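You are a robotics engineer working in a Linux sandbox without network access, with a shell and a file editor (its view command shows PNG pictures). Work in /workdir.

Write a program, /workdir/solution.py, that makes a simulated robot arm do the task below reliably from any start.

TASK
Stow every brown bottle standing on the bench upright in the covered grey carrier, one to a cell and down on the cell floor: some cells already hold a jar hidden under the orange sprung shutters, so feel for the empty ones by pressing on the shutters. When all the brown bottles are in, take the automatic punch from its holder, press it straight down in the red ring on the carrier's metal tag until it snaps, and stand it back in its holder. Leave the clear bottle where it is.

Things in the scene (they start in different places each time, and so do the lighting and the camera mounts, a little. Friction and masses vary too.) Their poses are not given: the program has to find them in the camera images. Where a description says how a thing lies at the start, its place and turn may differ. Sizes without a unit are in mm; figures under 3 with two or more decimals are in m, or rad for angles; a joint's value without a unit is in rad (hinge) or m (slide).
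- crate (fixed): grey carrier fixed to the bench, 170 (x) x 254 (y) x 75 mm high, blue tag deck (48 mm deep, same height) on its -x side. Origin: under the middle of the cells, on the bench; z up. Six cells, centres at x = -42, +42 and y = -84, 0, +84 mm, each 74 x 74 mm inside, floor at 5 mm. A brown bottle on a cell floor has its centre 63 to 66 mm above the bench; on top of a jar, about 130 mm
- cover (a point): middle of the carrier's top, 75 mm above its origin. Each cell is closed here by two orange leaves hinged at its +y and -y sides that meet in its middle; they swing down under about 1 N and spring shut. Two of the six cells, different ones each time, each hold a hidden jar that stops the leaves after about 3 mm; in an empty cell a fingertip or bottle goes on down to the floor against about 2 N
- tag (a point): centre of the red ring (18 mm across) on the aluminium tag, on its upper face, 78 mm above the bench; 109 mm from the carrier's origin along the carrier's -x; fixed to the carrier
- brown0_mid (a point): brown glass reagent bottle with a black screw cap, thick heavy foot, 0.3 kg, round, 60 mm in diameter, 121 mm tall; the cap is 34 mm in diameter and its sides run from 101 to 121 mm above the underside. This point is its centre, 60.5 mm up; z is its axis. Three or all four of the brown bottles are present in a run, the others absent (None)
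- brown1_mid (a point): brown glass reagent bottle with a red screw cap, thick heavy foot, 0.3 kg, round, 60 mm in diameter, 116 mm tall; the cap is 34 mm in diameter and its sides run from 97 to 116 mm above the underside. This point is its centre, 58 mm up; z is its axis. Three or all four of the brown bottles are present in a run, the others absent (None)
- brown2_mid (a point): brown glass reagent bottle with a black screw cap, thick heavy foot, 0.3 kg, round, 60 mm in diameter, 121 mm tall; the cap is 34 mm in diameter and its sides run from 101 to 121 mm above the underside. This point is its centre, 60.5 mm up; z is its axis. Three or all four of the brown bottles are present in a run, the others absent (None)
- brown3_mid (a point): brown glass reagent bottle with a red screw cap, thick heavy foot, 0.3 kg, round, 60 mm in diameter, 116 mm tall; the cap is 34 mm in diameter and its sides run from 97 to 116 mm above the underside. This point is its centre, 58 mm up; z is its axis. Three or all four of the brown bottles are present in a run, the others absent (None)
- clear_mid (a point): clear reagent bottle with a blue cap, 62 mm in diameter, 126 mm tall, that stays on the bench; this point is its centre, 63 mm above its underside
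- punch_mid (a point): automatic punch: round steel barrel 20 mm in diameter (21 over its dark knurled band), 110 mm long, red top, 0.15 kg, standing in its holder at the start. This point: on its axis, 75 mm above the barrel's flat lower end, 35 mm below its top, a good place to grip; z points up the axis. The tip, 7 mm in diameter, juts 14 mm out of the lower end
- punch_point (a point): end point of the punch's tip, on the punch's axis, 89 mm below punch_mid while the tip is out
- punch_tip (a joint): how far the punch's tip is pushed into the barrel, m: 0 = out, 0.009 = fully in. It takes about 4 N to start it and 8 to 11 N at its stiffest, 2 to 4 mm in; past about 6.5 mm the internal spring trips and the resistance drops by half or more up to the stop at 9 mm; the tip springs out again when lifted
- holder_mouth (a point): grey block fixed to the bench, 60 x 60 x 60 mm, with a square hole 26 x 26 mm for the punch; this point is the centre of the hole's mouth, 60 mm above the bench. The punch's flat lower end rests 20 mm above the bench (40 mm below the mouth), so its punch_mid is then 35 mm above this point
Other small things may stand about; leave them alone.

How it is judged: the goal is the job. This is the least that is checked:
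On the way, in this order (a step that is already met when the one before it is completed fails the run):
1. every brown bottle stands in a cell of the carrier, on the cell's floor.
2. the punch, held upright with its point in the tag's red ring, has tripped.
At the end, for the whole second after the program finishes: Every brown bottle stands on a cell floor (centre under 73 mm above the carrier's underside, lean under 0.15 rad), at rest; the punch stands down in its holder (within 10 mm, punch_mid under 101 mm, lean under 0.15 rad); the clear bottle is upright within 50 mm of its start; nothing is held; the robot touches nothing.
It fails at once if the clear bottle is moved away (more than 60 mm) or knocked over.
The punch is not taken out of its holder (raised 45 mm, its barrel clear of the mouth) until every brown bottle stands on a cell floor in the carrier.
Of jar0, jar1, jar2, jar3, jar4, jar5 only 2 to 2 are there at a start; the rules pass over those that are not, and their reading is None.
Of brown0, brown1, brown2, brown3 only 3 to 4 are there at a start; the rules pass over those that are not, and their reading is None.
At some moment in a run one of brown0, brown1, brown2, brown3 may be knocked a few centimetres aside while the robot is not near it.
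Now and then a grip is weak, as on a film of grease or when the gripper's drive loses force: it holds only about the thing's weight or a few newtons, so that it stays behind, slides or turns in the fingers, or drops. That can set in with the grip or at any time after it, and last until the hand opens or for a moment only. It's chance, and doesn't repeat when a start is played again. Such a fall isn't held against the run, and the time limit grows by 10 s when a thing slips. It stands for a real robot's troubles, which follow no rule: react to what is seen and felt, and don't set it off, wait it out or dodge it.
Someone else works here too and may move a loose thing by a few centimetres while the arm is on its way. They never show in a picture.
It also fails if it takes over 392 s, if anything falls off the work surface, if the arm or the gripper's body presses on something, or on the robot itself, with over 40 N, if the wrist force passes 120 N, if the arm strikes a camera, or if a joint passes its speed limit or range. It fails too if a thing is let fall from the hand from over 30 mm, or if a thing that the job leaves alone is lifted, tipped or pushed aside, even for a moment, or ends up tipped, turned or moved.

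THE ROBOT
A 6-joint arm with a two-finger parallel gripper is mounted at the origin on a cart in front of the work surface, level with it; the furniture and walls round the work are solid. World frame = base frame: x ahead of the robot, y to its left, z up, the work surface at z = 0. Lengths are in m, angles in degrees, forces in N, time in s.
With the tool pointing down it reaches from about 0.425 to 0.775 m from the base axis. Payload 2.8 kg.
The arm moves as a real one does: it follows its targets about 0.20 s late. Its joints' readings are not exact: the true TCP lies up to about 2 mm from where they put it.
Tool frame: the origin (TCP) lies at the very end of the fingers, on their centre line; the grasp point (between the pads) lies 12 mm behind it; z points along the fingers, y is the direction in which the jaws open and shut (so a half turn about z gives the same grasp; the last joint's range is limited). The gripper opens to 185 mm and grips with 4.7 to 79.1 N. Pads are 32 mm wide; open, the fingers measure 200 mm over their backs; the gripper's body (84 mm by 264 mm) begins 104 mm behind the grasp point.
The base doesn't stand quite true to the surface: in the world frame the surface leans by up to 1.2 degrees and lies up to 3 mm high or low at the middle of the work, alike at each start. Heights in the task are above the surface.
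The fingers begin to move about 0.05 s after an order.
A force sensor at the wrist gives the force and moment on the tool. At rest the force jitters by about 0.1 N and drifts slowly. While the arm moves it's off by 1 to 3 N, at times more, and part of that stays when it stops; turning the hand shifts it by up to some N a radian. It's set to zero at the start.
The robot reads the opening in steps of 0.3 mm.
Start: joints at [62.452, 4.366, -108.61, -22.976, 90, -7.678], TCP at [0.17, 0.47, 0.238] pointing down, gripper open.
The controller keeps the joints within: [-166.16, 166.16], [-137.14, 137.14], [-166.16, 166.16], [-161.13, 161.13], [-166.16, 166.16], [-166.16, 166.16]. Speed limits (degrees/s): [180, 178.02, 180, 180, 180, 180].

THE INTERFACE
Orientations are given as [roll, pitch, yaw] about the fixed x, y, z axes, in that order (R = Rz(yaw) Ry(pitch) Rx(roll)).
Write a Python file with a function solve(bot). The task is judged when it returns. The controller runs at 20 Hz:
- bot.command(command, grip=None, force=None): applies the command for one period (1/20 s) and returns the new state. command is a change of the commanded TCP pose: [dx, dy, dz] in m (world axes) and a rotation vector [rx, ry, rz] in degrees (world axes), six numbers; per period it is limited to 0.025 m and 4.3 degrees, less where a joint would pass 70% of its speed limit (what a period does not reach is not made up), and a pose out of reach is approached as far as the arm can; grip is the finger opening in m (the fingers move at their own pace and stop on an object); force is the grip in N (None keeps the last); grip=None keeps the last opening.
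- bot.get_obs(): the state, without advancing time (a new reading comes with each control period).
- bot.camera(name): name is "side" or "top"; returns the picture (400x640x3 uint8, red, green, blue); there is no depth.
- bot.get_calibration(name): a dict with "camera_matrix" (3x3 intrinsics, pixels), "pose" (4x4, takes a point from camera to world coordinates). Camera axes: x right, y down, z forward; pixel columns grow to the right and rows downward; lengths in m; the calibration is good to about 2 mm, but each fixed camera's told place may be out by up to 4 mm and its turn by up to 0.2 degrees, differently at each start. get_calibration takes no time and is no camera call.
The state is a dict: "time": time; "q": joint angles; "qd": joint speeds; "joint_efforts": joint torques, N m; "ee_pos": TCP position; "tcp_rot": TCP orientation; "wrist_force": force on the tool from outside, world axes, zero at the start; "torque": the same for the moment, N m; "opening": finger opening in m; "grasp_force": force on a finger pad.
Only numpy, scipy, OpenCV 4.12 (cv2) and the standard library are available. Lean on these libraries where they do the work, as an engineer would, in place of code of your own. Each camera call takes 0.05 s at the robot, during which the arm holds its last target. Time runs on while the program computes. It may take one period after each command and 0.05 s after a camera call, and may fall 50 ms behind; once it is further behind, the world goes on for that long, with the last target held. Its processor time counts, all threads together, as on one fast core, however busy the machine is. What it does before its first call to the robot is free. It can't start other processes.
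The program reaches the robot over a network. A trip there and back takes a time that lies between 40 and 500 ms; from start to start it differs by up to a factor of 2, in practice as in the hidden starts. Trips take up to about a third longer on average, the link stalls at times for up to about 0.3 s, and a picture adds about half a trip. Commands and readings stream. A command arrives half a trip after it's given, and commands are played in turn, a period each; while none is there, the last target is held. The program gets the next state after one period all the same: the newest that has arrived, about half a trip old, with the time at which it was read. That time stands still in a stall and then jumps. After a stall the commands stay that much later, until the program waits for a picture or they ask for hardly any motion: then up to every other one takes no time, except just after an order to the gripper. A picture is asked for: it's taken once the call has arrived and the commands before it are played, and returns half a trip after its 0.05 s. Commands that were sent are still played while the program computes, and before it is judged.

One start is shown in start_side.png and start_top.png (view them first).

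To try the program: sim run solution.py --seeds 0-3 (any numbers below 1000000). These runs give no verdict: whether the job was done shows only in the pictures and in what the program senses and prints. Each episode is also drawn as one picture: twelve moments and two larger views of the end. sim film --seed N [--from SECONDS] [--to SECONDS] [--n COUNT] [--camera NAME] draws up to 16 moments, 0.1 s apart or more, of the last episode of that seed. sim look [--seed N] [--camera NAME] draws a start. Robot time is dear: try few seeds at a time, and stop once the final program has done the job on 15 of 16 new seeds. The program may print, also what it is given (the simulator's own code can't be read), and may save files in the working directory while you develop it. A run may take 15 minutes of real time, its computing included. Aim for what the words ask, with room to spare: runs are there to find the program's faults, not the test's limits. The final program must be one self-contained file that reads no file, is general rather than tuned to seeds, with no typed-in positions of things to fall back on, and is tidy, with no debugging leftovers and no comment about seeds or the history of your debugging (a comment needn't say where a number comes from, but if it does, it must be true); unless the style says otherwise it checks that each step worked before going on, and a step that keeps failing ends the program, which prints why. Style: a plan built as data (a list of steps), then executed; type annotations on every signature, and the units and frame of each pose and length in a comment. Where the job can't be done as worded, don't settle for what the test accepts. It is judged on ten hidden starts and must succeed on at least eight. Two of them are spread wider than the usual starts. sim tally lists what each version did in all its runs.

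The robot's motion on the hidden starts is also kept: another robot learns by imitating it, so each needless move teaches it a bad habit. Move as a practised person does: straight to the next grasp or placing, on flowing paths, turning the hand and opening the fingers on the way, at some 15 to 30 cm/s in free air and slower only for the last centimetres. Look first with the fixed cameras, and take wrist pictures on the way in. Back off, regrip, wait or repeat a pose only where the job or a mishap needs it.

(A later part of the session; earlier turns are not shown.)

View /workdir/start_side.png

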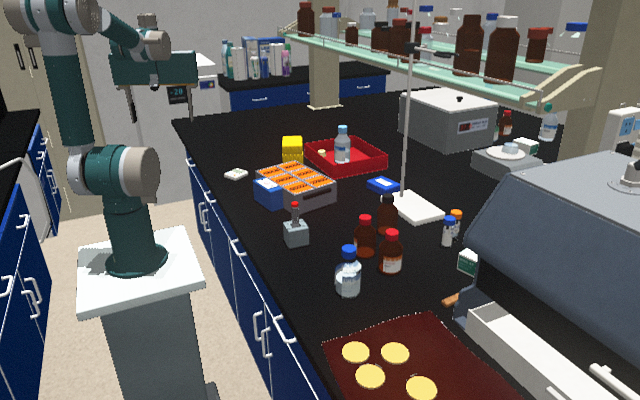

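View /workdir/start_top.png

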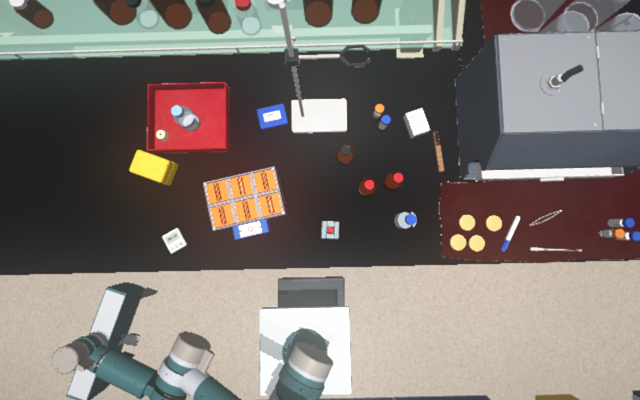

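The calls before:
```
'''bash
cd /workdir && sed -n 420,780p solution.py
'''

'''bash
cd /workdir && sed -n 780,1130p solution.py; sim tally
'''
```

```text
    PRIOR = np.array([0.004, 0.004, 0.002, 0.003])  # spread of shift x, y (m), turn (rad), scale

    def __init__(self, camera: Camera) -> None:
        self.camera = camera
        self.information = np.diag(self.PRIOR ** -2)
        self.evidence = np.zeros(4)

    def _basis(self, xy: Array) -> Array:
        x, y = xy[:2] - self.camera.pose[:2, 3]
        return np.array([[1, 0, -y, x], [0, 1, x, y]])

    def _error(self, xy: Array) -> Array:
        return self._basis(xy) @ np.linalg.solve(self.information, self.evidence)

    def to_arm(self, xy: Array) -> Array:
        return xy[:2] - self._error(xy)

    def to_camera(self, xy: Array) -> Array:
        return xy[:2] + self._error(xy)

    def sight_hand(self, image: Image, tcp: Array, attitude: Rotation, spread: float) -> None:
        """Use a top picture of the hand at rest; spread (m) is the sighting's uncertainty."""
        plate = tcp - attitude.apply(PLATE_HEIGHT * UP)
        outline = self.camera.box_outline(plate, attitude.as_euler("xyz")[2], PLATE_HALF)
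        edges = edges_of(outline)
        radial = edges[:, :2] - self.camera.project(plate)
        clear_of_wrist = np.linalg.norm(radial, axis=1) > 20
        on_ends = np.sum(radial * edges[:, 2:], axis=1) > 20
        edges = np.vstack([edges[clear_of_wrist], edges[on_ends]])  # the short ends count twice
        seen, score = locate(self.camera, image[..., 0].astype(np.float32), edges, plate, 5, 120)
        print(f"   hand {tcp.round(3)} err {((seen - plate[:2]) * 1000).round(1)} pred {(self._error(plate)*1000).round(1)} score {score:.2f}")  #DBG
        if score > 0.3:
            basis = self._basis(plate) / spread
            self.information += basis.T @ basis
            self.evidence += basis.T @ (seen - plate[:2]) / spread


# ---------------------------------------------------------------- paths

@dataclass(frozen=True)
class Obstacle:
    """An upright cylinder that a carried thing's axis keeps out of, or its lower end above."""
    xy: Array      # m
    radius: float  # m
    top: float     # m


def rounded(corners: Sequence[Array], cut: float) -> Array:
    """Points (m) along a polyline whose corners are rounded off over up to cut (m)."""
    points = [np.asarray(corners[0])]
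    for corner in corners[1:]:
        if np.linalg.norm(corner - points[-1]) > 1e-6:
            points.append(np.asarray(corner))
    path = [points[0][None]]
    t = np.linspace(0, 1, 16)[:, None]
    for i in range(1, len(points) - 1):
        ends = []
        for j in (i - 1, i + 1):
            leg = points[j] - points[i]
            share = 1.0 if j in (0, len(points) - 1) else 0.5
            ends.append(points[i] + leg * min(share, cut / np.linalg.norm(leg)))
        path.append((1 - t) ** 2 * ends[0] + 2 * t * (1 - t) * points[i] + t ** 2 * ends[1])
    return np.vstack([*path, points[-1]])


def resample(path: Array, spacing: float) -> Array:
    """The path (m) as points evenly spaced at about the given spacing (m)."""
    arcs = np.r_[0, np.cumsum(np.linalg.norm(np.diff(path, axis=0), axis=1))]
    even = np.linspace(0, arcs[-1], max(3, int(arcs[-1] / spacing) + 1))
    return np.column_stack([np.interp(even, arcs, column) for column in path.T])


def within_reach(path: Array) -> bool:
    """Whether the hand, pointing down, gets to every point (m) with the elbow still bent."""
    radii = np.linalg.norm(path[:, :2], axis=1)
    inner, outer = min(INNER_REACH, radii[0], radii[-1]), max(OUTER_REACH, radii[0], radii[-1])
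    return bool(inner - 0.005 < radii.min() and radii.max() < outer + 0.005
                and np.hypot(radii - 0.217, path[:, 2] + 0.015).max() < 0.636)


def plan_route(start: Array, goal: Array, hang: float, obstacles: Sequence[Obstacle]) -> Array:
    """A short, rounded TCP path (m) that leaves start upward and comes down on goal, with
    a thing whose lower end hangs the given length (m) below the TCP clear of the obstacles."""
    across = np.cross(UP, goal - start) / max(distance(start, goal), 1e-6)
    highest = max(start[2], goal[2], *(obstacle.top + hang for obstacle in obstacles)) + 0.015
    routes = []
    for leave, arrive, swerve in itertools.product(
            np.linspace(start[2] + 0.01, highest + 0.02, 6), np.linspace(goal[2] + 0.008, highest, 4),
            (0.0, 0.04, -0.04, 0.08, -0.08, 0.13, -0.13)):
        first, last = at(start, leave), at(goal, arrive)
        corners = [start, first, (first + last) / 2 + swerve * across, last, goal]
        length = np.linalg.norm(np.diff(corners, axis=0), axis=1).sum()
        routes += [(length + penalty, corners, cut) for cut, penalty in ((0.3, 0), (0.05, 0.05), (0.015, 0.15))]
    centres = np.array([obstacle.xy for obstacle in obstacles])
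    radii, tops = np.array([[obstacle.radius, obstacle.top] for obstacle in obstacles]).T
    for end in (start, goal):  # a thing that is already close need only come no closer
        gaps = np.linalg.norm(centres - end[:2], axis=1)
        radii = np.where(end[2] - hang < tops, np.minimum(radii, gaps - 0.004), radii)
    for _, corners, cut in sorted(routes, key=lambda route: route[0]):
        path = resample(rounded(corners, cut), 0.008)
        gaps = np.linalg.norm(path[:, None, :2] - centres, axis=2)
        if not np.any((gaps < radii) & (path[:, 2:] - hang < tops)) and within_reach(path):
            return rounded(corners, cut)
    raise Mishap("no clear path within reach")


def time_path(path: Array, pace: Pace) -> Array:
    """One point (m) per period along the path, from rest to rest, easing off in the bends."""
    points = resample(path, 0.001)
    steps = np.diff(points, axis=0)
    lengths = np.maximum(np.linalg.norm(steps, axis=1), 1e-9)
    arcs = np.r_[0, np.cumsum(lengths)]
    bends = np.linalg.norm(np.diff(steps / lengths[:, None], axis=0), axis=1) / lengths[1:]
    bends = np.maximum(cv2.GaussianBlur(bends, (0, 0), 4).ravel(), 1e-6)
    limits = np.minimum(CRUISE, np.sqrt(ACCELERATION / bends))
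    for length, speed in reversed(pace):
        near_end = arcs[1:-1] > arcs[-1] - length
        limits[near_end] = np.minimum(speed, np.sqrt(ACCELERATION / bends[near_end]))
    limits = np.r_[0, limits, 0]
    gain = 2 * ACCELERATION * arcs
    speeds = np.sqrt(np.maximum(np.minimum(
        np.minimum.accumulate(limits ** 2 - gain) + gain,
        np.minimum.accumulate((limits ** 2 + gain)[::-1])[::-1] - gain), 0))
    times = np.r_[0, np.cumsum(2 * lengths / np.maximum(speeds[1:] + speeds[:-1], 1e-6))]
    ticks = np.linspace(0, times[-1], int(np.ceil(times[-1] / PERIOD)) + 1)
    return np.column_stack([np.interp(ticks, times, column) for column in points.T])


def pointing_down(yaw: float) -> Rotation:
    """The hand's attitude with the fingers down and the jaws closing across the yaw (rad)."""
    return Rotation.from_euler("xyz", [np.pi, 0, yaw])


# ---------------------------------------------------------------- arm

class Arm:
    """Streams TCP targets in the bench frame and keeps the latest readings."""

    def __init__(self, bot: Any) -> None:
        self.bot = bot
        self.history: list[tuple[Array, float]] = []  # position (m) and upward force (N), as read
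        self.held_width: float | None = None         # m, of the thing in the hand
        self.refresh()
        self.target = self.position.copy()           # m, last commanded TCP position
        self.velocity = np.zeros(3)                  # m per period, last commanded
        self.attitude = BENCH_ROTATION.inv() * Rotation.from_euler("xyz", self.state["tcp_rot"], degrees=True)

    def _read(self, state: dict[str, Any]) -> None:
        self.state = state
        self.position = BENCH_ROTATION.inv().apply(state["ee_pos"] - BENCH_ORIGIN)  # m, as read
        self.opening = float(state["opening"])                                      # m
        self.force = float(state["wrist_force"][2])                                 # N, upward
        self.history.append((self.position, self.force))

    def refresh(self) -> None:
        self._read(self.bot.get_obs())

    def send(self, target: Array, attitude: Rotation, grip: float | None = None,
             force: float | None = None) -> None:
        """Command one period: TCP target (m), attitude, opening (m) and grip force (N)."""
        self.velocity = target - self.target
        twist = (attitude * self.attitude.inv()).as_rotvec(degrees=True)
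        command = np.r_[BENCH_ROTATION.apply(self.velocity), BENCH_ROTATION.apply(twist)]
        self.target, self.attitude = target, attitude
        self._read(self.bot.command(command.tolist(), grip=grip, force=force))
        if self.held_width is not None and self.opening < 0.6 * self.held_width:
            self.held_width = None
            where = self.position
            self.brake()
            raise Lost(where)

    def brake(self) -> None:
        """Come smoothly to rest."""
        periods = int(np.linalg.norm(self.velocity) / (2 * ACCELERATION * PERIOD ** 2))
        for step in np.linspace(self.velocity, 0, periods + 1, endpoint=False)[1:]:
            self.send(self.target + step, self.attitude)

    def follow(self, path: Sequence[Array], pace: Pace = (), grip: float | None = None,
               attitude: Rotation | None = None, stop: Watch | None = None) -> bool:
        """Move from the present target through the points (m), and on the way set the opening
        to grip (m) and turn to the attitude: by default down, with the jaws across the line
        from the base.  Returns whether stop() cut the move short."""
        points = time_path(np.vstack([self.target, *path]), pace)
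        final = pointing_down(azimuth(points[-1])) if attitude is None else attitude
        level = np.r_[0, np.cumsum(np.linalg.norm(np.diff(points[:, :2], axis=0), axis=1))]
        turned = level / level[-1] if level[-1] > 0.05 else (1 - np.cos(np.linspace(0, np.pi, len(points)))) / 2
        # A move that would turn the hand too fast is slowed down as a whole.
        rate = np.diff(turned).max() * (final * self.attitude.inv()).magnitude() / PERIOD
        periods = len(points) - 1
        ticks = np.linspace(0, periods, int(np.ceil(periods * max(1.0, rate / TURN_RATE))) + 1)[1:]
        *columns, turned = (np.interp(ticks, np.arange(periods + 1), column) for column in (*points.T, turned))
        attitudes = Slerp([0, 1], Rotation.concatenate([self.attitude, final]))(turned)
        for i, point in enumerate(np.column_stack(columns)):
            self.send(point, attitudes[i], grip if i == 0 else None)
            if stop is not None and stop():
                return True
        return False

    def lower(self, path: Sequence[Array], pace: Pace, touch: Touch, limit: float, short: float,
              attitude: Rotation | None = None) -> None:
        """Follow a path (m) that ends downward until the push passes limit (N), or until the
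        readings show the hand less than short (m) above the path's end."""
        if not self.follow(path, pace, attitude=attitude, stop=lambda: touch.push() > limit):
            self.wait_for(lambda: touch.push() > limit or touch.height() < path[-1][2] + short)

    def wait_for(self, condition: Watch, timeout: float = 2.5) -> bool:
        """Hold still until the readings meet the condition, for at most timeout (s)."""
        for _ in range(round(timeout / PERIOD)):
            if condition():
                return True
            self.send(self.target, self.attitude)
        return condition()

    def settle(self) -> None:
        """Hold still for as long as the readings can lag the commands."""
        self.wait_for(lambda: False, 1.0)

    def order_grip(self, opening: float, force: float | None = None) -> None:
        self.held_width = None
        self.send(self.target, self.attitude, opening, force)

    def confirm_grip(self, width: float) -> None:
        """Wait for the closing fingers, and check that they hold a thing of that width (m)."""
        self.wait_for(lambda: self.state["grasp_force"] > 0.5 and self.opening < width + 0.002
                      or self.opening < 0.6 * width)
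        if abs(self.opening - width) > 0.006:
            raise Mishap(f"the fingers closed to {self.opening * 1000:.0f} mm, not {width * 1000:.0f}")
        self.held_width = width

    def confirm_release(self, width: float) -> None:
        """Wait until the opening fingers are clear of a thing of that width (m)."""
        if not self.wait_for(lambda: self.opening > width + 0.008):
            raise Mishap("the fingers did not open")


class Touch:
    """What the hand feels as it comes down past a spot (TCP position, m).  The readings lag
    the commands, so each is judged by the position that was read with it."""

    def __init__(self, arm: Arm, spot: Array) -> None:
        self.arm, self.spot, self.since = arm, spot, len(arm.history)

    def _free_forces(self) -> list[float]:
        return [force for position, force in self.arm.history[self.since:]
                if position[2] > self.spot[2] and distance(position, self.spot) < 0.1]

    def height(self) -> float:
        """The TCP's height (m) as read; infinite until the hand has come over the spot."""
        there = distance(self.arm.position, self.spot) < 0.015 and self._free_forces()
        return float(self.arm.position[2]) if there else np.inf

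    def push(self) -> float:
        """The upward force (N) over that read just above the spot; zero until the hand is there."""
        return self.arm.force - float(np.median(self._free_forces()[-7:])) if self.height() < np.inf else 0.0


# ---------------------------------------------------------------- the job

class Job:
    """What is known of the scene, and the steps that act on it.  Things' xy are kept as the
    top camera has them and are turned into the arm's when they are used."""

    def __init__(self, bot: Any) -> None:
        self.bot = bot
        self.arm = Arm(bot)
        self.aside = self.arm.target.copy()   # m, TCP position at which the arm hides nothing
        self.top, self.side = Camera.from_robot(bot, "top"), Camera.from_robot(bot, "side")
        self.registration = Registration(self.top)
        self.first_pictures: list[Image] = []  # top and side
        self.carrier = np.zeros(2)            # m, origin
        self.carrier_yaw = 0.0                # rad
        self.punch = np.zeros(2)              # m, in its holder
        self.clear = np.zeros(2)              # m, the clear bottle
        self.bottles: list[Bottle] = []       # still to be picked up
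        self.wanted: Bottle | None = None     # the one last reached for
        self.held: Bottle | None = None
        self.stowed: dict[int, Bottle] = {}   # by cell
        self.jars: set[int] = set()           # cells
        self.grasp = np.zeros(3)              # m, TCP position of the last grip
        self.hang = 0.0                       # m from the TCP down to the held thing's lowest point
        self.surveyed = self.punch_out = self.punch_slid = self.snapped = False

    # -- looking

    def survey(self) -> None:
        """Find everything with the fixed cameras before the arm moves."""
        self.first_pictures = [self.bot.camera("top"), self.bot.camera("side")]
        image = self.first_pictures[0]
        carrier, punch = find_carrier(self.top, image), find_punch(self.top, image)
        clear = find_clear_bottle(self.top, image)
        if carrier is None or punch is None or clear is None:
            raise Mishap("the top camera does not show the carrier, the punch and the clear bottle")
        (self.carrier, self.carrier_yaw), self.punch, self.clear = carrier, punch, clear
        self.bottles = self.bottles_on_bench(image)
        if len(self.bottles) < 3:
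            raise Mishap("the top camera shows fewer than three brown bottles")
        self.registration.sight_hand(image, self.arm.target, self.arm.attitude, 0.003)
        # Shift the side camera's centre so that it sees the bottles where the top one does.
        edges = np.vstack([bottle_edges(self.side, bottle.cap, at(bottle.xy, 0)) for bottle in self.bottles])
        redness = excess(self.first_pictures[1], 0, 1)
        self.side.matrix[:2, 2] += match_edges(redness, edges, square_grid(9, 1), 20)[0]
        self.surveyed = True
        print("carrier", self.carrier.round(3), round(np.degrees(self.carrier_yaw)), "punch", self.punch.round(3), "clear", self.clear.round(3), [(b.cap.colour, b.xy.round(3).tolist()) for b in self.bottles])  #DBG

    def bottles_on_bench(self, image: Image) -> list[Bottle]:
        """The brown bottles that a top picture shows standing outside the carrier."""
        found = [bottle for bottle in find_bottles(self.top, image) if not self.over_carrier(bottle.xy, 0.02)]
        return found[:MOST_BOTTLES - len(self.stowed)]

    def look_while_fingers_move(self) -> None:
        """Register the resting hand, and follow the loose things that have been moved.
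        Those that the arm hides keep their place."""
        image = self.bot.camera("top")
        self.arm.refresh()
        self.registration.sight_hand(image, self.arm.position, self.arm.attitude, 0.001)
        seen = [bottle for bottle in self.bottles_on_bench(image) if distance(bottle.xy, self.arm.target) > 0.055]
        pairs = [(distance(old.xy, new.xy), old, new) for old in self.bottles for new in seen if old.cap is new.cap]
        matched: set[Bottle] = set()
        for gap, old, new in sorted(pairs, key=lambda pair: pair[0]):
            if gap < 0.15 and not matched & {old, new}:
                matched |= {old, new}
                if gap > 0.006:
                    print("   top: moved", old.xy.round(3), new.xy.round(3))  #DBG
                    old.xy = new.xy
        clear = find_clear_bottle(self.top, image)
        if clear is not None and distance(clear, self.clear) < 0.08:
            self.clear = clear

    def sight_from_side(self, bottle: Bottle, near: Array) -> tuple[Array, float]:
        """Where near an xy (m) the side camera now sees the bottle stand, and the fit's score,
        which is marked down the further away that is."""
        doubt = 1.5  # score per m
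        redness = excess(self.bot.camera("side"), 0, 1)
        places = near + square_grid(0.102, 0.003)
        for other in [self.clear, self.punch, *(other.xy for other in self.bottles if other is not bottle)]:
            places = places[np.linalg.norm(places - other, axis=1) > 0.056]
        pixels = self.side.project(np.c_[places, np.full(len(places), bottle.cap.low)])
        scores = edge_scores(redness, bottle_edges(self.side, bottle.cap, at(near, 0)),
                             pixels - self.side.project(at(near, bottle.cap.low)), 20)
        guess = places[np.argmax(scores - doubt * np.linalg.norm(places - near, axis=1))]
        xy, score = locate_bottle(self.side, redness, bottle.cap, guess, 1)
        return xy, score - doubt * distance(xy, near)

    def check_punch_in_holder(self) -> None:
        """Check that the punch's red top is where it belongs: from the side, or failing that
        from the top with the arm moved aside."""
        rings = [(PUNCH_TOP - 0.012, PUNCH_RADIUS), (PUNCH_TOP, PUNCH_RADIUS)]
        edges = edges_of(self.side.round_outline(at(self.punch, 0), rings))
        score = match_edges(true_redness(self.bot.camera("side")), edges, square_grid(3, 1), 60)[1]
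        print("   punch seen", round(score, 2))  #DBG
        if score < 0.55:
            self.move_aside()
            seen = find_punch(self.top, self.bot.camera("top"))
            if seen is None or distance(seen, self.punch) > 0.01:
                raise Mishap("the punch is not standing in its holder")
        self.punch_out = False

    def move_aside(self) -> None:
        """Take the arm out of the top camera's way."""
        if distance(self.arm.target, self.aside) > 0.01:
            self.arm.follow(self.way_to(self.aside))
```

```text
            self.arm.follow(self.way_to(self.aside))

    # -- the layout

    def on_carrier(self, spot: Array) -> Array:
        """The arm's xy (m) for a spot (m) in the carrier's frame."""
        return self.registration.to_arm(self.carrier + turn(self.carrier_yaw) @ spot)

    def over_carrier(self, xy: Array, margin: float = 0.0) -> bool:
        local = (xy[:2] - self.carrier) @ turn(self.carrier_yaw)
        return bool(np.all(np.abs(local) < np.add((0.085, 0.127), margin)))

    def obstacles(self, radius: float, headroom: float) -> list[Obstacle]:
        """The scene, grown by a carried thing's radius and the headroom it needs (m).
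        Loose things get extra room in case they are moved meanwhile."""
        to_arm = self.registration.to_arm
        things = [(to_arm(bottle.xy), 0.075, bottle.cap.top) for bottle in self.bottles]
        things += [(to_arm(self.clear), 0.075, CLEAR_TOP), (to_arm(self.punch), 0.055, HOLDER_TOP)]
        if not self.punch_out:
            things.append((to_arm(self.punch), 0.03, PUNCH_TOP))
        things += [(self.on_carrier(CELLS[cell]), 0.045, CELL_FLOOR + bottle.cap.top)
                   for cell, bottle in self.stowed.items()]
        things += [(self.on_carrier(spot), 0.075, TAG_TOP) for spot in (*CELLS, TAG)]
        return [Obstacle(xy, reach + radius, top + headroom) for xy, reach, top in things]

    def way_to(self, goal: Array, down_to: float | None = None) -> list[Array]:
        """The empty hand's path (m): up out of where it is and over to the goal, and on
        round the corner straight down to a height (m) if one is given."""
        start = self.arm.target
        corners = [start]
        if start[2] < goal[2] - 0.01:
            corners = [at(start, max(start[2], goal[2] - 0.03)), at(start, goal[2] + 0.01)]
        middle = (corners[-1] + goal) / 2
        nearest = np.linalg.norm(np.linspace(start, goal, 20)[:, :2], axis=1).min()
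        middle[:2] *= 1 + 2 * max(0.0, INNER_REACH / nearest - 1) * (distance(start, goal) > 0.2)
        if down_to is None:
            return list(rounded([*corners, middle, goal], 0.4))
        return [*rounded([*corners, middle, goal + 0.01 * UP, goal - 0.02 * UP], 0.4), at(goal, down_to)]

    def aim(self, gripped_at: Array, place: Array) -> Array:
        """The TCP's xy (m) that puts the thing gripped at an xy (m) over the place (m).
        The jaws have centred it across the pads, but not along them."""
        along = self.grasp[:2] / np.linalg.norm(self.grasp[:2])
        offset = (self.registration.to_arm(gripped_at) - self.grasp[:2]) @ along
        return place * (1 - offset / np.linalg.norm(place))

    # -- bottles

    def pick_bottle(self) -> None:
        """Grip the bottle nearest the carrier by its cap, after a last look from above it."""
        arm, to_arm = self.arm, self.registration.to_arm
        bottle = self.wanted = min(self.bottles, key=lambda bottle: distance(bottle.xy, self.carrier))
        hover = at(to_arm(bottle.xy), HOVER)
        arm.follow(self.way_to(hover), grip=BOTTLE_OPENING)
        seen, score = self.sight_from_side(bottle, bottle.xy)
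        print(f"   t {arm.state['time']:.1f} side {bottle.cap.colour} {bottle.xy.round(3)} {((seen - bottle.xy) * 1000).round(1)} {score:.2f}")  #DBG
        away, across = np.abs((seen - bottle.xy) @ turn(azimuth(seen - self.side.pose[:2, 3])))
        moved = away > 0.011 or across > 0.0045  # the camera judges distance poorly
        if score < (0.44 if moved else 0.25):
            raise Mishap("the bottle is no longer where it was")
        if moved:
            bottle.xy = seen
        self.grasp = at(to_arm(bottle.xy), bottle.cap.low - 0.002)
        path = rounded([hover, at(self.grasp, hover[2] - 0.005), at(self.grasp, hover[2] - 0.03)], 0.05)
        others = [self.clear, *(other.xy for other in self.bottles if other is not bottle)]
        crowded = min(distance(xy, bottle.xy) for xy in others) < 0.075
        arm.follow([*path, self.grasp], TO_GRIP, grip=NARROW_OPENING if crowded else None)
        arm.order_grip(0.0, BOTTLE_GRIP)
        self.held = bottle
        self.bottles.remove(bottle)
        arm.wait_for(lambda: arm.opening < 0.04, 0.15)  # the arm trails its target
        self.look_while_fingers_move()
        arm.confirm_grip(2 * CAP_RADIUS)
        self.hang = arm.position[2]

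    def stow_bottle(self) -> None:
        """Press the held bottle on one shutter after another, and stand it in the first
        cell whose shutter gives way."""
        for cell in range(len(CELLS)):
            over = at(self.on_carrier(CELLS[cell]), TAG_TOP + 0.02 + self.hang)
            if cell in self.stowed or cell in self.jars or not within_reach(over[None]):
                continue
            if self.lower_into(cell):
                self.arm.order_grip(BOTTLE_OPENING)
                self.stowed[cell], self.held = self.held, None
                self.look_while_fingers_move()
                self.arm.confirm_release(2 * CAP_RADIUS)
                return
            self.jars.add(cell)
            print(f"   t {self.arm.state['time']:.1f} jar in cell {cell}")  #DBG
        self.jars.clear()
        raise Mishap("every free cell felt full")

    def lower_into(self, cell: int) -> bool:
        """Take the held bottle down to the cell's floor; False if something stops it."""
        arm, hang = self.arm, self.hang
        xy = self.aim(self.held.xy, self.on_carrier(CELLS[cell]))
        headroom = 0.008 if self.over_carrier(arm.target) else 0.022
        path = list(plan_route(arm.target + 0.018 * UP, at(xy, TAG_TOP + 0.008 + hang), hang,
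                               self.obstacles(BODY_RADIUS, headroom)))
        touch = Touch(arm, at(xy, CARRIER_TOP + 0.002 + hang))
        shutter, floor = SHUTTER_TOP + hang, CELL_FLOOR + hang  # m, TCP heights
        if len(self.jars) != JARS:
            # The arm is stiff and its readings are late, so a press goes only a few mm deep;
            # it goes deeper if the bottle has ridden up in the fingers and feels nothing.
            for depth in (0.006, 0.011, 0.016):
                arm.follow([*path, at(xy, shutter - depth)], ONTO_SHUTTER)
                arm.wait_for(lambda: touch.push() > JAR_PUSH or touch.height() < shutter - depth + 0.003)
                path = []
                print(f"   probe z {(arm.position[2]-hang)*1000:.1f} push {touch.push():.1f}")  #DBG
                if touch.push() > JAR_PUSH:
                    return False
                if touch.push() > SHUTTER_PUSH:
                    break
        arm.lower([*path, at(xy, floor - 0.003)], INTO_CELL, touch, 2 * JAR_PUSH, 0.005)
        print(f"   t {arm.state['time']:.1f} cell {cell} floor z {(arm.position[2]-hang)*1000:.1f} push {touch.push():.1f}")  #DBG
        return touch.height() < CELL_FLOOR + self.held.cap.top  # its cap is between the pads, so it is down

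    def recover_bottle(self, mishap: Mishap) -> None:
        """After a failed pick or a slip: open the hand and find the bottle again."""
        arm, bottle = self.arm, self.wanted
        if arm.held_width is not None:
            return
        arm.order_grip(BOTTLE_OPENING)
        if self.held is not None:
            self.bottles.append(self.held)
            self.held = None
        if not isinstance(mishap, Lost) or self.over_carrier(mishap.where, BODY_RADIUS):
            self.look_again(bottle)
        elif np.linalg.norm(mishap.where - self.grasp) > 0.04:  # otherwise it has just stayed behind
            seen, score = self.sight_from_side(bottle, mishap.where[:2])
            print("   lost, side", seen.round(3), round(score, 2))  #DBG
            if score > 0.55:
                bottle.xy = seen
            else:
                self.look_again(bottle)

    def look_again(self, missing: Bottle) -> None:
        """Move the arm aside and find every bottle.  If one is not standing on the bench, it
        is stood up, unless it has fallen right into a cell."""
        self.move_aside()
        pictures = [self.bot.camera("top"), self.bot.camera("side")]
        side_redness = excess(pictures[1], 0, 1)
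        standing = [bottle for bottle in self.bottles_on_bench(pictures[0])
                    if any(distance(bottle.xy, other.xy) < 0.01 for other in self.bottles)
                    or locate_bottle(self.side, side_redness, bottle.cap, bottle.xy, 1)[1] > 0.33]
        if len(standing) >= len(self.bottles):
            self.bottles = standing
            return
        known = [*(bottle.xy for bottle in standing), *(self.on_carrier(CELLS[cell]) for cell in self.stowed)]
        features = [(camera, new_redness(now, before)) for camera, now, before
                    in zip((self.top, self.side), pictures, self.first_pictures)]
        stray = find_stray_bottle(features, missing.cap, known)
        if stray is None:
            raise Mishap("the cameras do not show the fallen bottle")
        foot, axis = stray
        cap = foot + axis * missing.cap.top
        if self.over_carrier(cap) and axis[2] > 0.9 and abs(cap[2] - CELL_FLOOR - missing.cap.top) < 0.012:
            cell = min(range(len(CELLS)), key=lambda cell: distance(self.on_carrier(CELLS[cell]), cap))
            self.stowed[cell], self.bottles = missing, standing
            return
        taken = [self.clear, self.punch, *(bottle.xy for bottle in standing)]
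        spots = [xy for xy in missing.xy + square_grid(0.3, 0.02)
                 if 0.48 < np.linalg.norm(xy) < 0.64 and abs(azimuth(xy)) < 0.55 and not self.over_carrier(xy, 0.11)]
        missing.xy = min(spots, key=lambda xy: distance(xy, missing.xy)
                         + 10 * sum(max(0.0, 0.11 - distance(xy, other)) for other in taken))
        self.stand_up(missing, foot, axis)
        self.bottles = [*standing, missing]

    def stand_up(self, bottle: Bottle, foot: Array, axis: Array) -> None:
        """Lift a fallen bottle by its cap, turn it upright and set it down at bottle.xy.
        foot (m) and axis are how it lies."""
        arm, to_arm = self.arm, self.registration.to_arm
        lean = np.arccos(axis[2])
        length = bottle.cap.top - 0.009  # m from the foot to where it is held
        foot = at(to_arm(foot), foot[2])
        hold = foot + length * axis
        heading = azimuth(axis) if lean > 0.1 else azimuth(hold) + np.pi / 2
        yaw = nearest_half_turn(heading, azimuth(hold))  # the jaws close across the lean
        grasp = at(hold, max(hold[2] - PAD_DEPTH, 0.012))
        lifted = at(grasp, CLEAR_TOP + 0.02 + length - PAD_DEPTH)
        if not within_reach(np.array([grasp, lifted])):
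            raise Mishap("the fallen bottle is out of reach")
        touch = Touch(arm, grasp + 0.03 * UP)
        if arm.follow(self.way_to(lifted, grasp[2]), GENTLY, NARROW_OPENING, pointing_down(yaw),
                      stop=lambda: touch.push() > 10):
            raise Mishap("the fingers met something on the way down")
        arm.order_grip(0.0, HINGE_GRIP if lean > MOST_TILT else FIRM_GRIP)
        arm.confirm_grip(2 * CAP_RADIUS)
        if lean > MOST_TILT:  # raise the cap about the foot first, the light grip acting as a hinge
            arc = [grasp - hold + foot + length * at(np.sin(angle) * turn(heading)[:, 0], np.cos(angle))
                   for angle in np.linspace(lean, MOST_TILT, 8)]
            arm.follow(arc, [(np.inf, 0.06)], attitude=arm.attitude)
            arm.send(arm.target, arm.attitude, force=FIRM_GRIP)
            lean = MOST_TILT
        # The wrist has room to tilt sideways only, so the lean is turned that way first.
        xy = to_arm(bottle.xy)
        sideways = nearest_half_turn(azimuth(xy) + np.pi / 2, heading)
        carried = pointing_down(yaw + sideways - heading)
        upright = Rotation.from_rotvec(lean * at(turn(sideways) @ (0, -1), 0)) * carried
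        place = at(xy, length - 0.002) + upright.apply(PAD_DEPTH * UP)
        over = at(place, lifted[2])
        arm.follow(rounded([arm.target, at(arm.target, over[2]), over], 0.03), [(np.inf, 0.15)], attitude=carried)
        arm.follow([over - 0.01 * UP], attitude=upright)
        touch = Touch(arm, place + 0.03 * UP)
        arm.lower([place], GENTLY, touch, 6, 0.002, upright)
        print(f"   t {arm.state['time']:.1f} set down {(touch.height() - place[2]) * 1000:.1f} push {touch.push():.1f}")  #DBG
        arm.order_grip(BOTTLE_OPENING)
        arm.wait_for(lambda: arm.opening > BOTTLE_OPENING - 0.005)
        arm.follow([at(place, HOVER + 0.01)], attitude=upright)

    # -- the punch

    def take_punch(self) -> None:
        """Grip the punch in its holder."""
        arm = self.arm
        self.grasp = at(self.registration.to_arm(self.punch), PUNCH_GRASP)
        arm.follow(self.way_to(at(self.grasp, HOVER), PUNCH_GRASP), TO_GRIP, PUNCH_OPENING)
        arm.order_grip(0.0, PUNCH_GRIP)
        arm.confirm_grip(2 * PUNCH_RADIUS)
        self.hang = arm.position[2] - PUNCH_POINT
        self.punch_out = True

    def punch_route(self, leave: float, goal: Array) -> list[Array]:
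        """The TCP's path (m) that lifts the punch's point straight up from the height leave (m)
        and brings it over the goal (m), with room for the punch to slide down in the fingers."""
        raised = (PUNCH_HEADROOM + self.hang) * UP
        return list(plan_route(at(self.arm.target, leave) + raised, goal + raised, self.hang,
                               self.obstacles(PUNCH_RADIUS, PUNCH_HEADROOM - 0.002)))

    def punch_tag(self) -> None:
        """Press the punch in the ring until it has snapped and come up against its stop."""
        arm = self.arm
        xy = self.aim(self.punch, self.on_carrier(TAG))
        bottom = TAG_TOP - PUNCH_STROKE + self.hang  # m, TCP height
        touch = Touch(arm, at(xy, TAG_TOP + PUNCH_HEADROOM - 0.005 + self.hang))
        route = self.punch_route(HOLDER_TOP, at(xy, TAG_TOP))
        arm.lower([*route, at(xy, bottom - 0.006)], ONTO_TAG, touch, PUNCH_BOTTOMED, 0.006)
        self.snapped = arm.wait_for(lambda: touch.push() > PUNCH_BOTTOMED, 0.8)
        print(f"   t {arm.state['time']:.1f} pressed z {(arm.position[2]-self.hang)*1000:.1f} push {touch.push():.1f}")  #DBG
        self.punch_slid = not self.snapped or abs(arm.position[2] - bottom) > 0.004
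        if self.punch_slid:
            arm.settle()
            self.hang = arm.position[2] - TAG_TOP + PUNCH_STROKE  # or less, if its tip is not right in
        if not self.snapped:
            raise Mishap("the punch slid in the fingers instead of snapping")

    def return_punch(self) -> None:
        """Stand the punch back where it was gripped.  If it has slid it may have turned in the
        fingers too, so the hole is then felt for with short, light presses."""
        arm = self.arm
        rim = HOLDER_TOP - PUNCH_TIP + self.hang  # m, TCP height at which the barrel meets the holder
        depth = PUNCH_STROKE + 0.005              # m past that to feel
        path = self.punch_route(TAG_TOP, at(self.grasp, HOLDER_TOP))
        for offset in HOLE_SEARCH:
            xy = self.grasp[:2] + turn(azimuth(self.grasp)) @ offset
            path.append(at(xy, rim + 0.01))
            touch, limit = Touch(arm, at(xy, rim + 0.004)), 2.5 if self.punch_slid else 6.0
            if self.punch_slid:
                arm.lower([*path, at(xy, rim - depth)], GENTLY, touch, limit, 0.002)
                path = []
            if touch.push() < limit:
                seat = max(rim - HOLE_DEPTH - 0.002, HOLDER_TOP + 0.004)
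                arm.lower([*path, at(xy, seat)], INTO_HOLDER, touch, limit, 0.003)
                print(f"   t {arm.state['time']:.1f} holder z {(arm.position[2]-rim)*1000:.1f} push {touch.push():.1f}")  #DBG
                if touch.height() < max(rim - 0.025, seat + 0.004):
                    self.let_go_of_punch()
                    return
            arm.settle()
            print(f"   t {arm.state['time']:.1f} blocked z {(arm.position[2]-rim)*1000:.1f} push {touch.push():.1f}")  #DBG
            rim, depth, self.punch_slid = arm.position[2], 0.005, True
            self.hang = rim - HOLDER_TOP + PUNCH_TIP
            path = [at(xy, rim + 0.01)]
        raise Mishap("the punch does not go into its holder")

    def let_go_of_punch(self) -> None:
        """Open the hand, lift it clear, and check that the punch stands in its holder."""
        arm = self.arm
        arm.order_grip(PUNCH_OPENING)
        arm.confirm_release(2 * PUNCH_RADIUS)
        if arm.target[2] < HOVER:
            arm.follow([at(arm.target, HOVER + 0.01)])
        self.check_punch_in_holder()

    def recover_punch(self, mishap: Mishap) -> None:
        """Get the punch back into its holder, so that it can be gripped afresh."""
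        if self.arm.held_width is None:
            self.let_go_of_punch()
        else:
            self.return_punch()


# ---------------------------------------------------------------- the plan

@dataclass(frozen=True)
class Step:
    name: str
    action: Callable[[], None]              # raises Mishap if its own check fails
    done: Callable[[], bool]                # whether the step is not, or no longer, needed
    recover: Callable[[Mishap], None]       # gets ready for another try


def make_plan(job: Job) -> list[Step]:
    def stowed(count: int) -> bool:
        return len(job.stowed) >= count or (not job.bottles and job.held is None)

    def picked(count: int) -> bool:
        return job.held is not None or stowed(count)

    plan = [Step("survey the bench", job.survey, lambda: job.surveyed, lambda mishap: None)]
    for n in range(1, MOST_BOTTLES + 1):
        plan += [Step(f"pick up bottle {n}", job.pick_bottle, partial(picked, n), job.recover_bottle),
                 Step(f"stow bottle {n}", job.stow_bottle, partial(stowed, n), job.recover_bottle)]
    return plan + [
        Step("take the punch", job.take_punch, lambda: job.punch_out or job.snapped, job.recover_punch),
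        Step("punch the tag", job.punch_tag, lambda: job.snapped, job.recover_punch),
        Step("put the punch back", job.return_punch, lambda: not job.punch_out, job.recover_punch)]


def execute(plan: Sequence[Step]) -> None:
    """Do the first step that is still needed, until none is or one keeps failing."""
    failures: Counter[str] = Counter()
    while (step := next((step for step in plan if not step.done()), None)) is not None:
        action = step.action
        while True:
            try:
                action()
                break
            except Mishap as mishap:
                failures[step.name] += 1
                print(f"Could not {step.name}: {mishap}.")
                if failures[step.name] >= MAX_FAILURES:
                    print(f"Stopping, as that step has failed {MAX_FAILURES} times.")
                    return
                action = partial(step.recover, mishap)
    print("The bottles are stowed, the tag is punched and the punch is back in its holder.")


def solve(bot: Any) -> None:
    execute(make_plan(Job(bot)))
versions 1-19: 87 runs
version 20, dev/rec.py: 1 runs, on seeds 9; peak wrist force 7 N, highest fall 26 mm, largest shift of a thing to be left alone 0 mm
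version 21, dev/rec.py: 1 runs, on seeds 111; peak wrist force 23 N, highest fall 0 mm, largest shift of a thing to be left alone 0 mm
version 22, dev/rec.py: 1 runs, on seeds 9; peak wrist force 40 N, highest fall 26 mm, largest shift of a thing to be left alone 0 mm
version 23, dev/rec.py: 1 runs, on seeds 103; peak wrist force 24 N, highest fall 0 mm, largest shift of a thing to be left alone 0 mm
version 24, dev/rec.py: 1 runs, on seeds 107; peak wrist force 23 N, highest fall 29 mm, largest shift of a thing to be left alone 0 mm
version 25, dev/rec.py: 1 runs, on seeds 113; peak wrist force 24 N, highest fall 0 mm, largest shift of a thing to be left alone 0 mm
version 26, dev/rec.py: 1 runs, on seeds 109; peak wrist force 58 N, highest fall 11 mm, largest shift of a thing to be left alone 0 mm
version 27, dev/rec.py: 1 runs, on seeds 116; peak wrist force 14 N, highest fall 1 mm, largest shift of a thing to be left alone 0 mm
version 28, dev/rec.py: 1 runs, on seeds 124; peak wrist force 67 N, highest fall 22 mm, largest shift of a thing to be left alone 0 mm
version 29, dev/rec.py: 1 runs, on seeds 109; peak wrist force 22 N, highest fall 1 mm, largest shift of a thing to be left alone 0 mm
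version 30, dev/rec.py: 1 runs, on seeds 116; peak wrist force 21 N, highest fall 0 mm, largest shift of a thing to be left alone 0 mm
version 31, dev/rec.py: 1 runs, on seeds 124; peak wrist force 32 N, highest fall 28 mm, largest shift of a thing to be left alone 0 mm
The program as it stands hasn't run.
```

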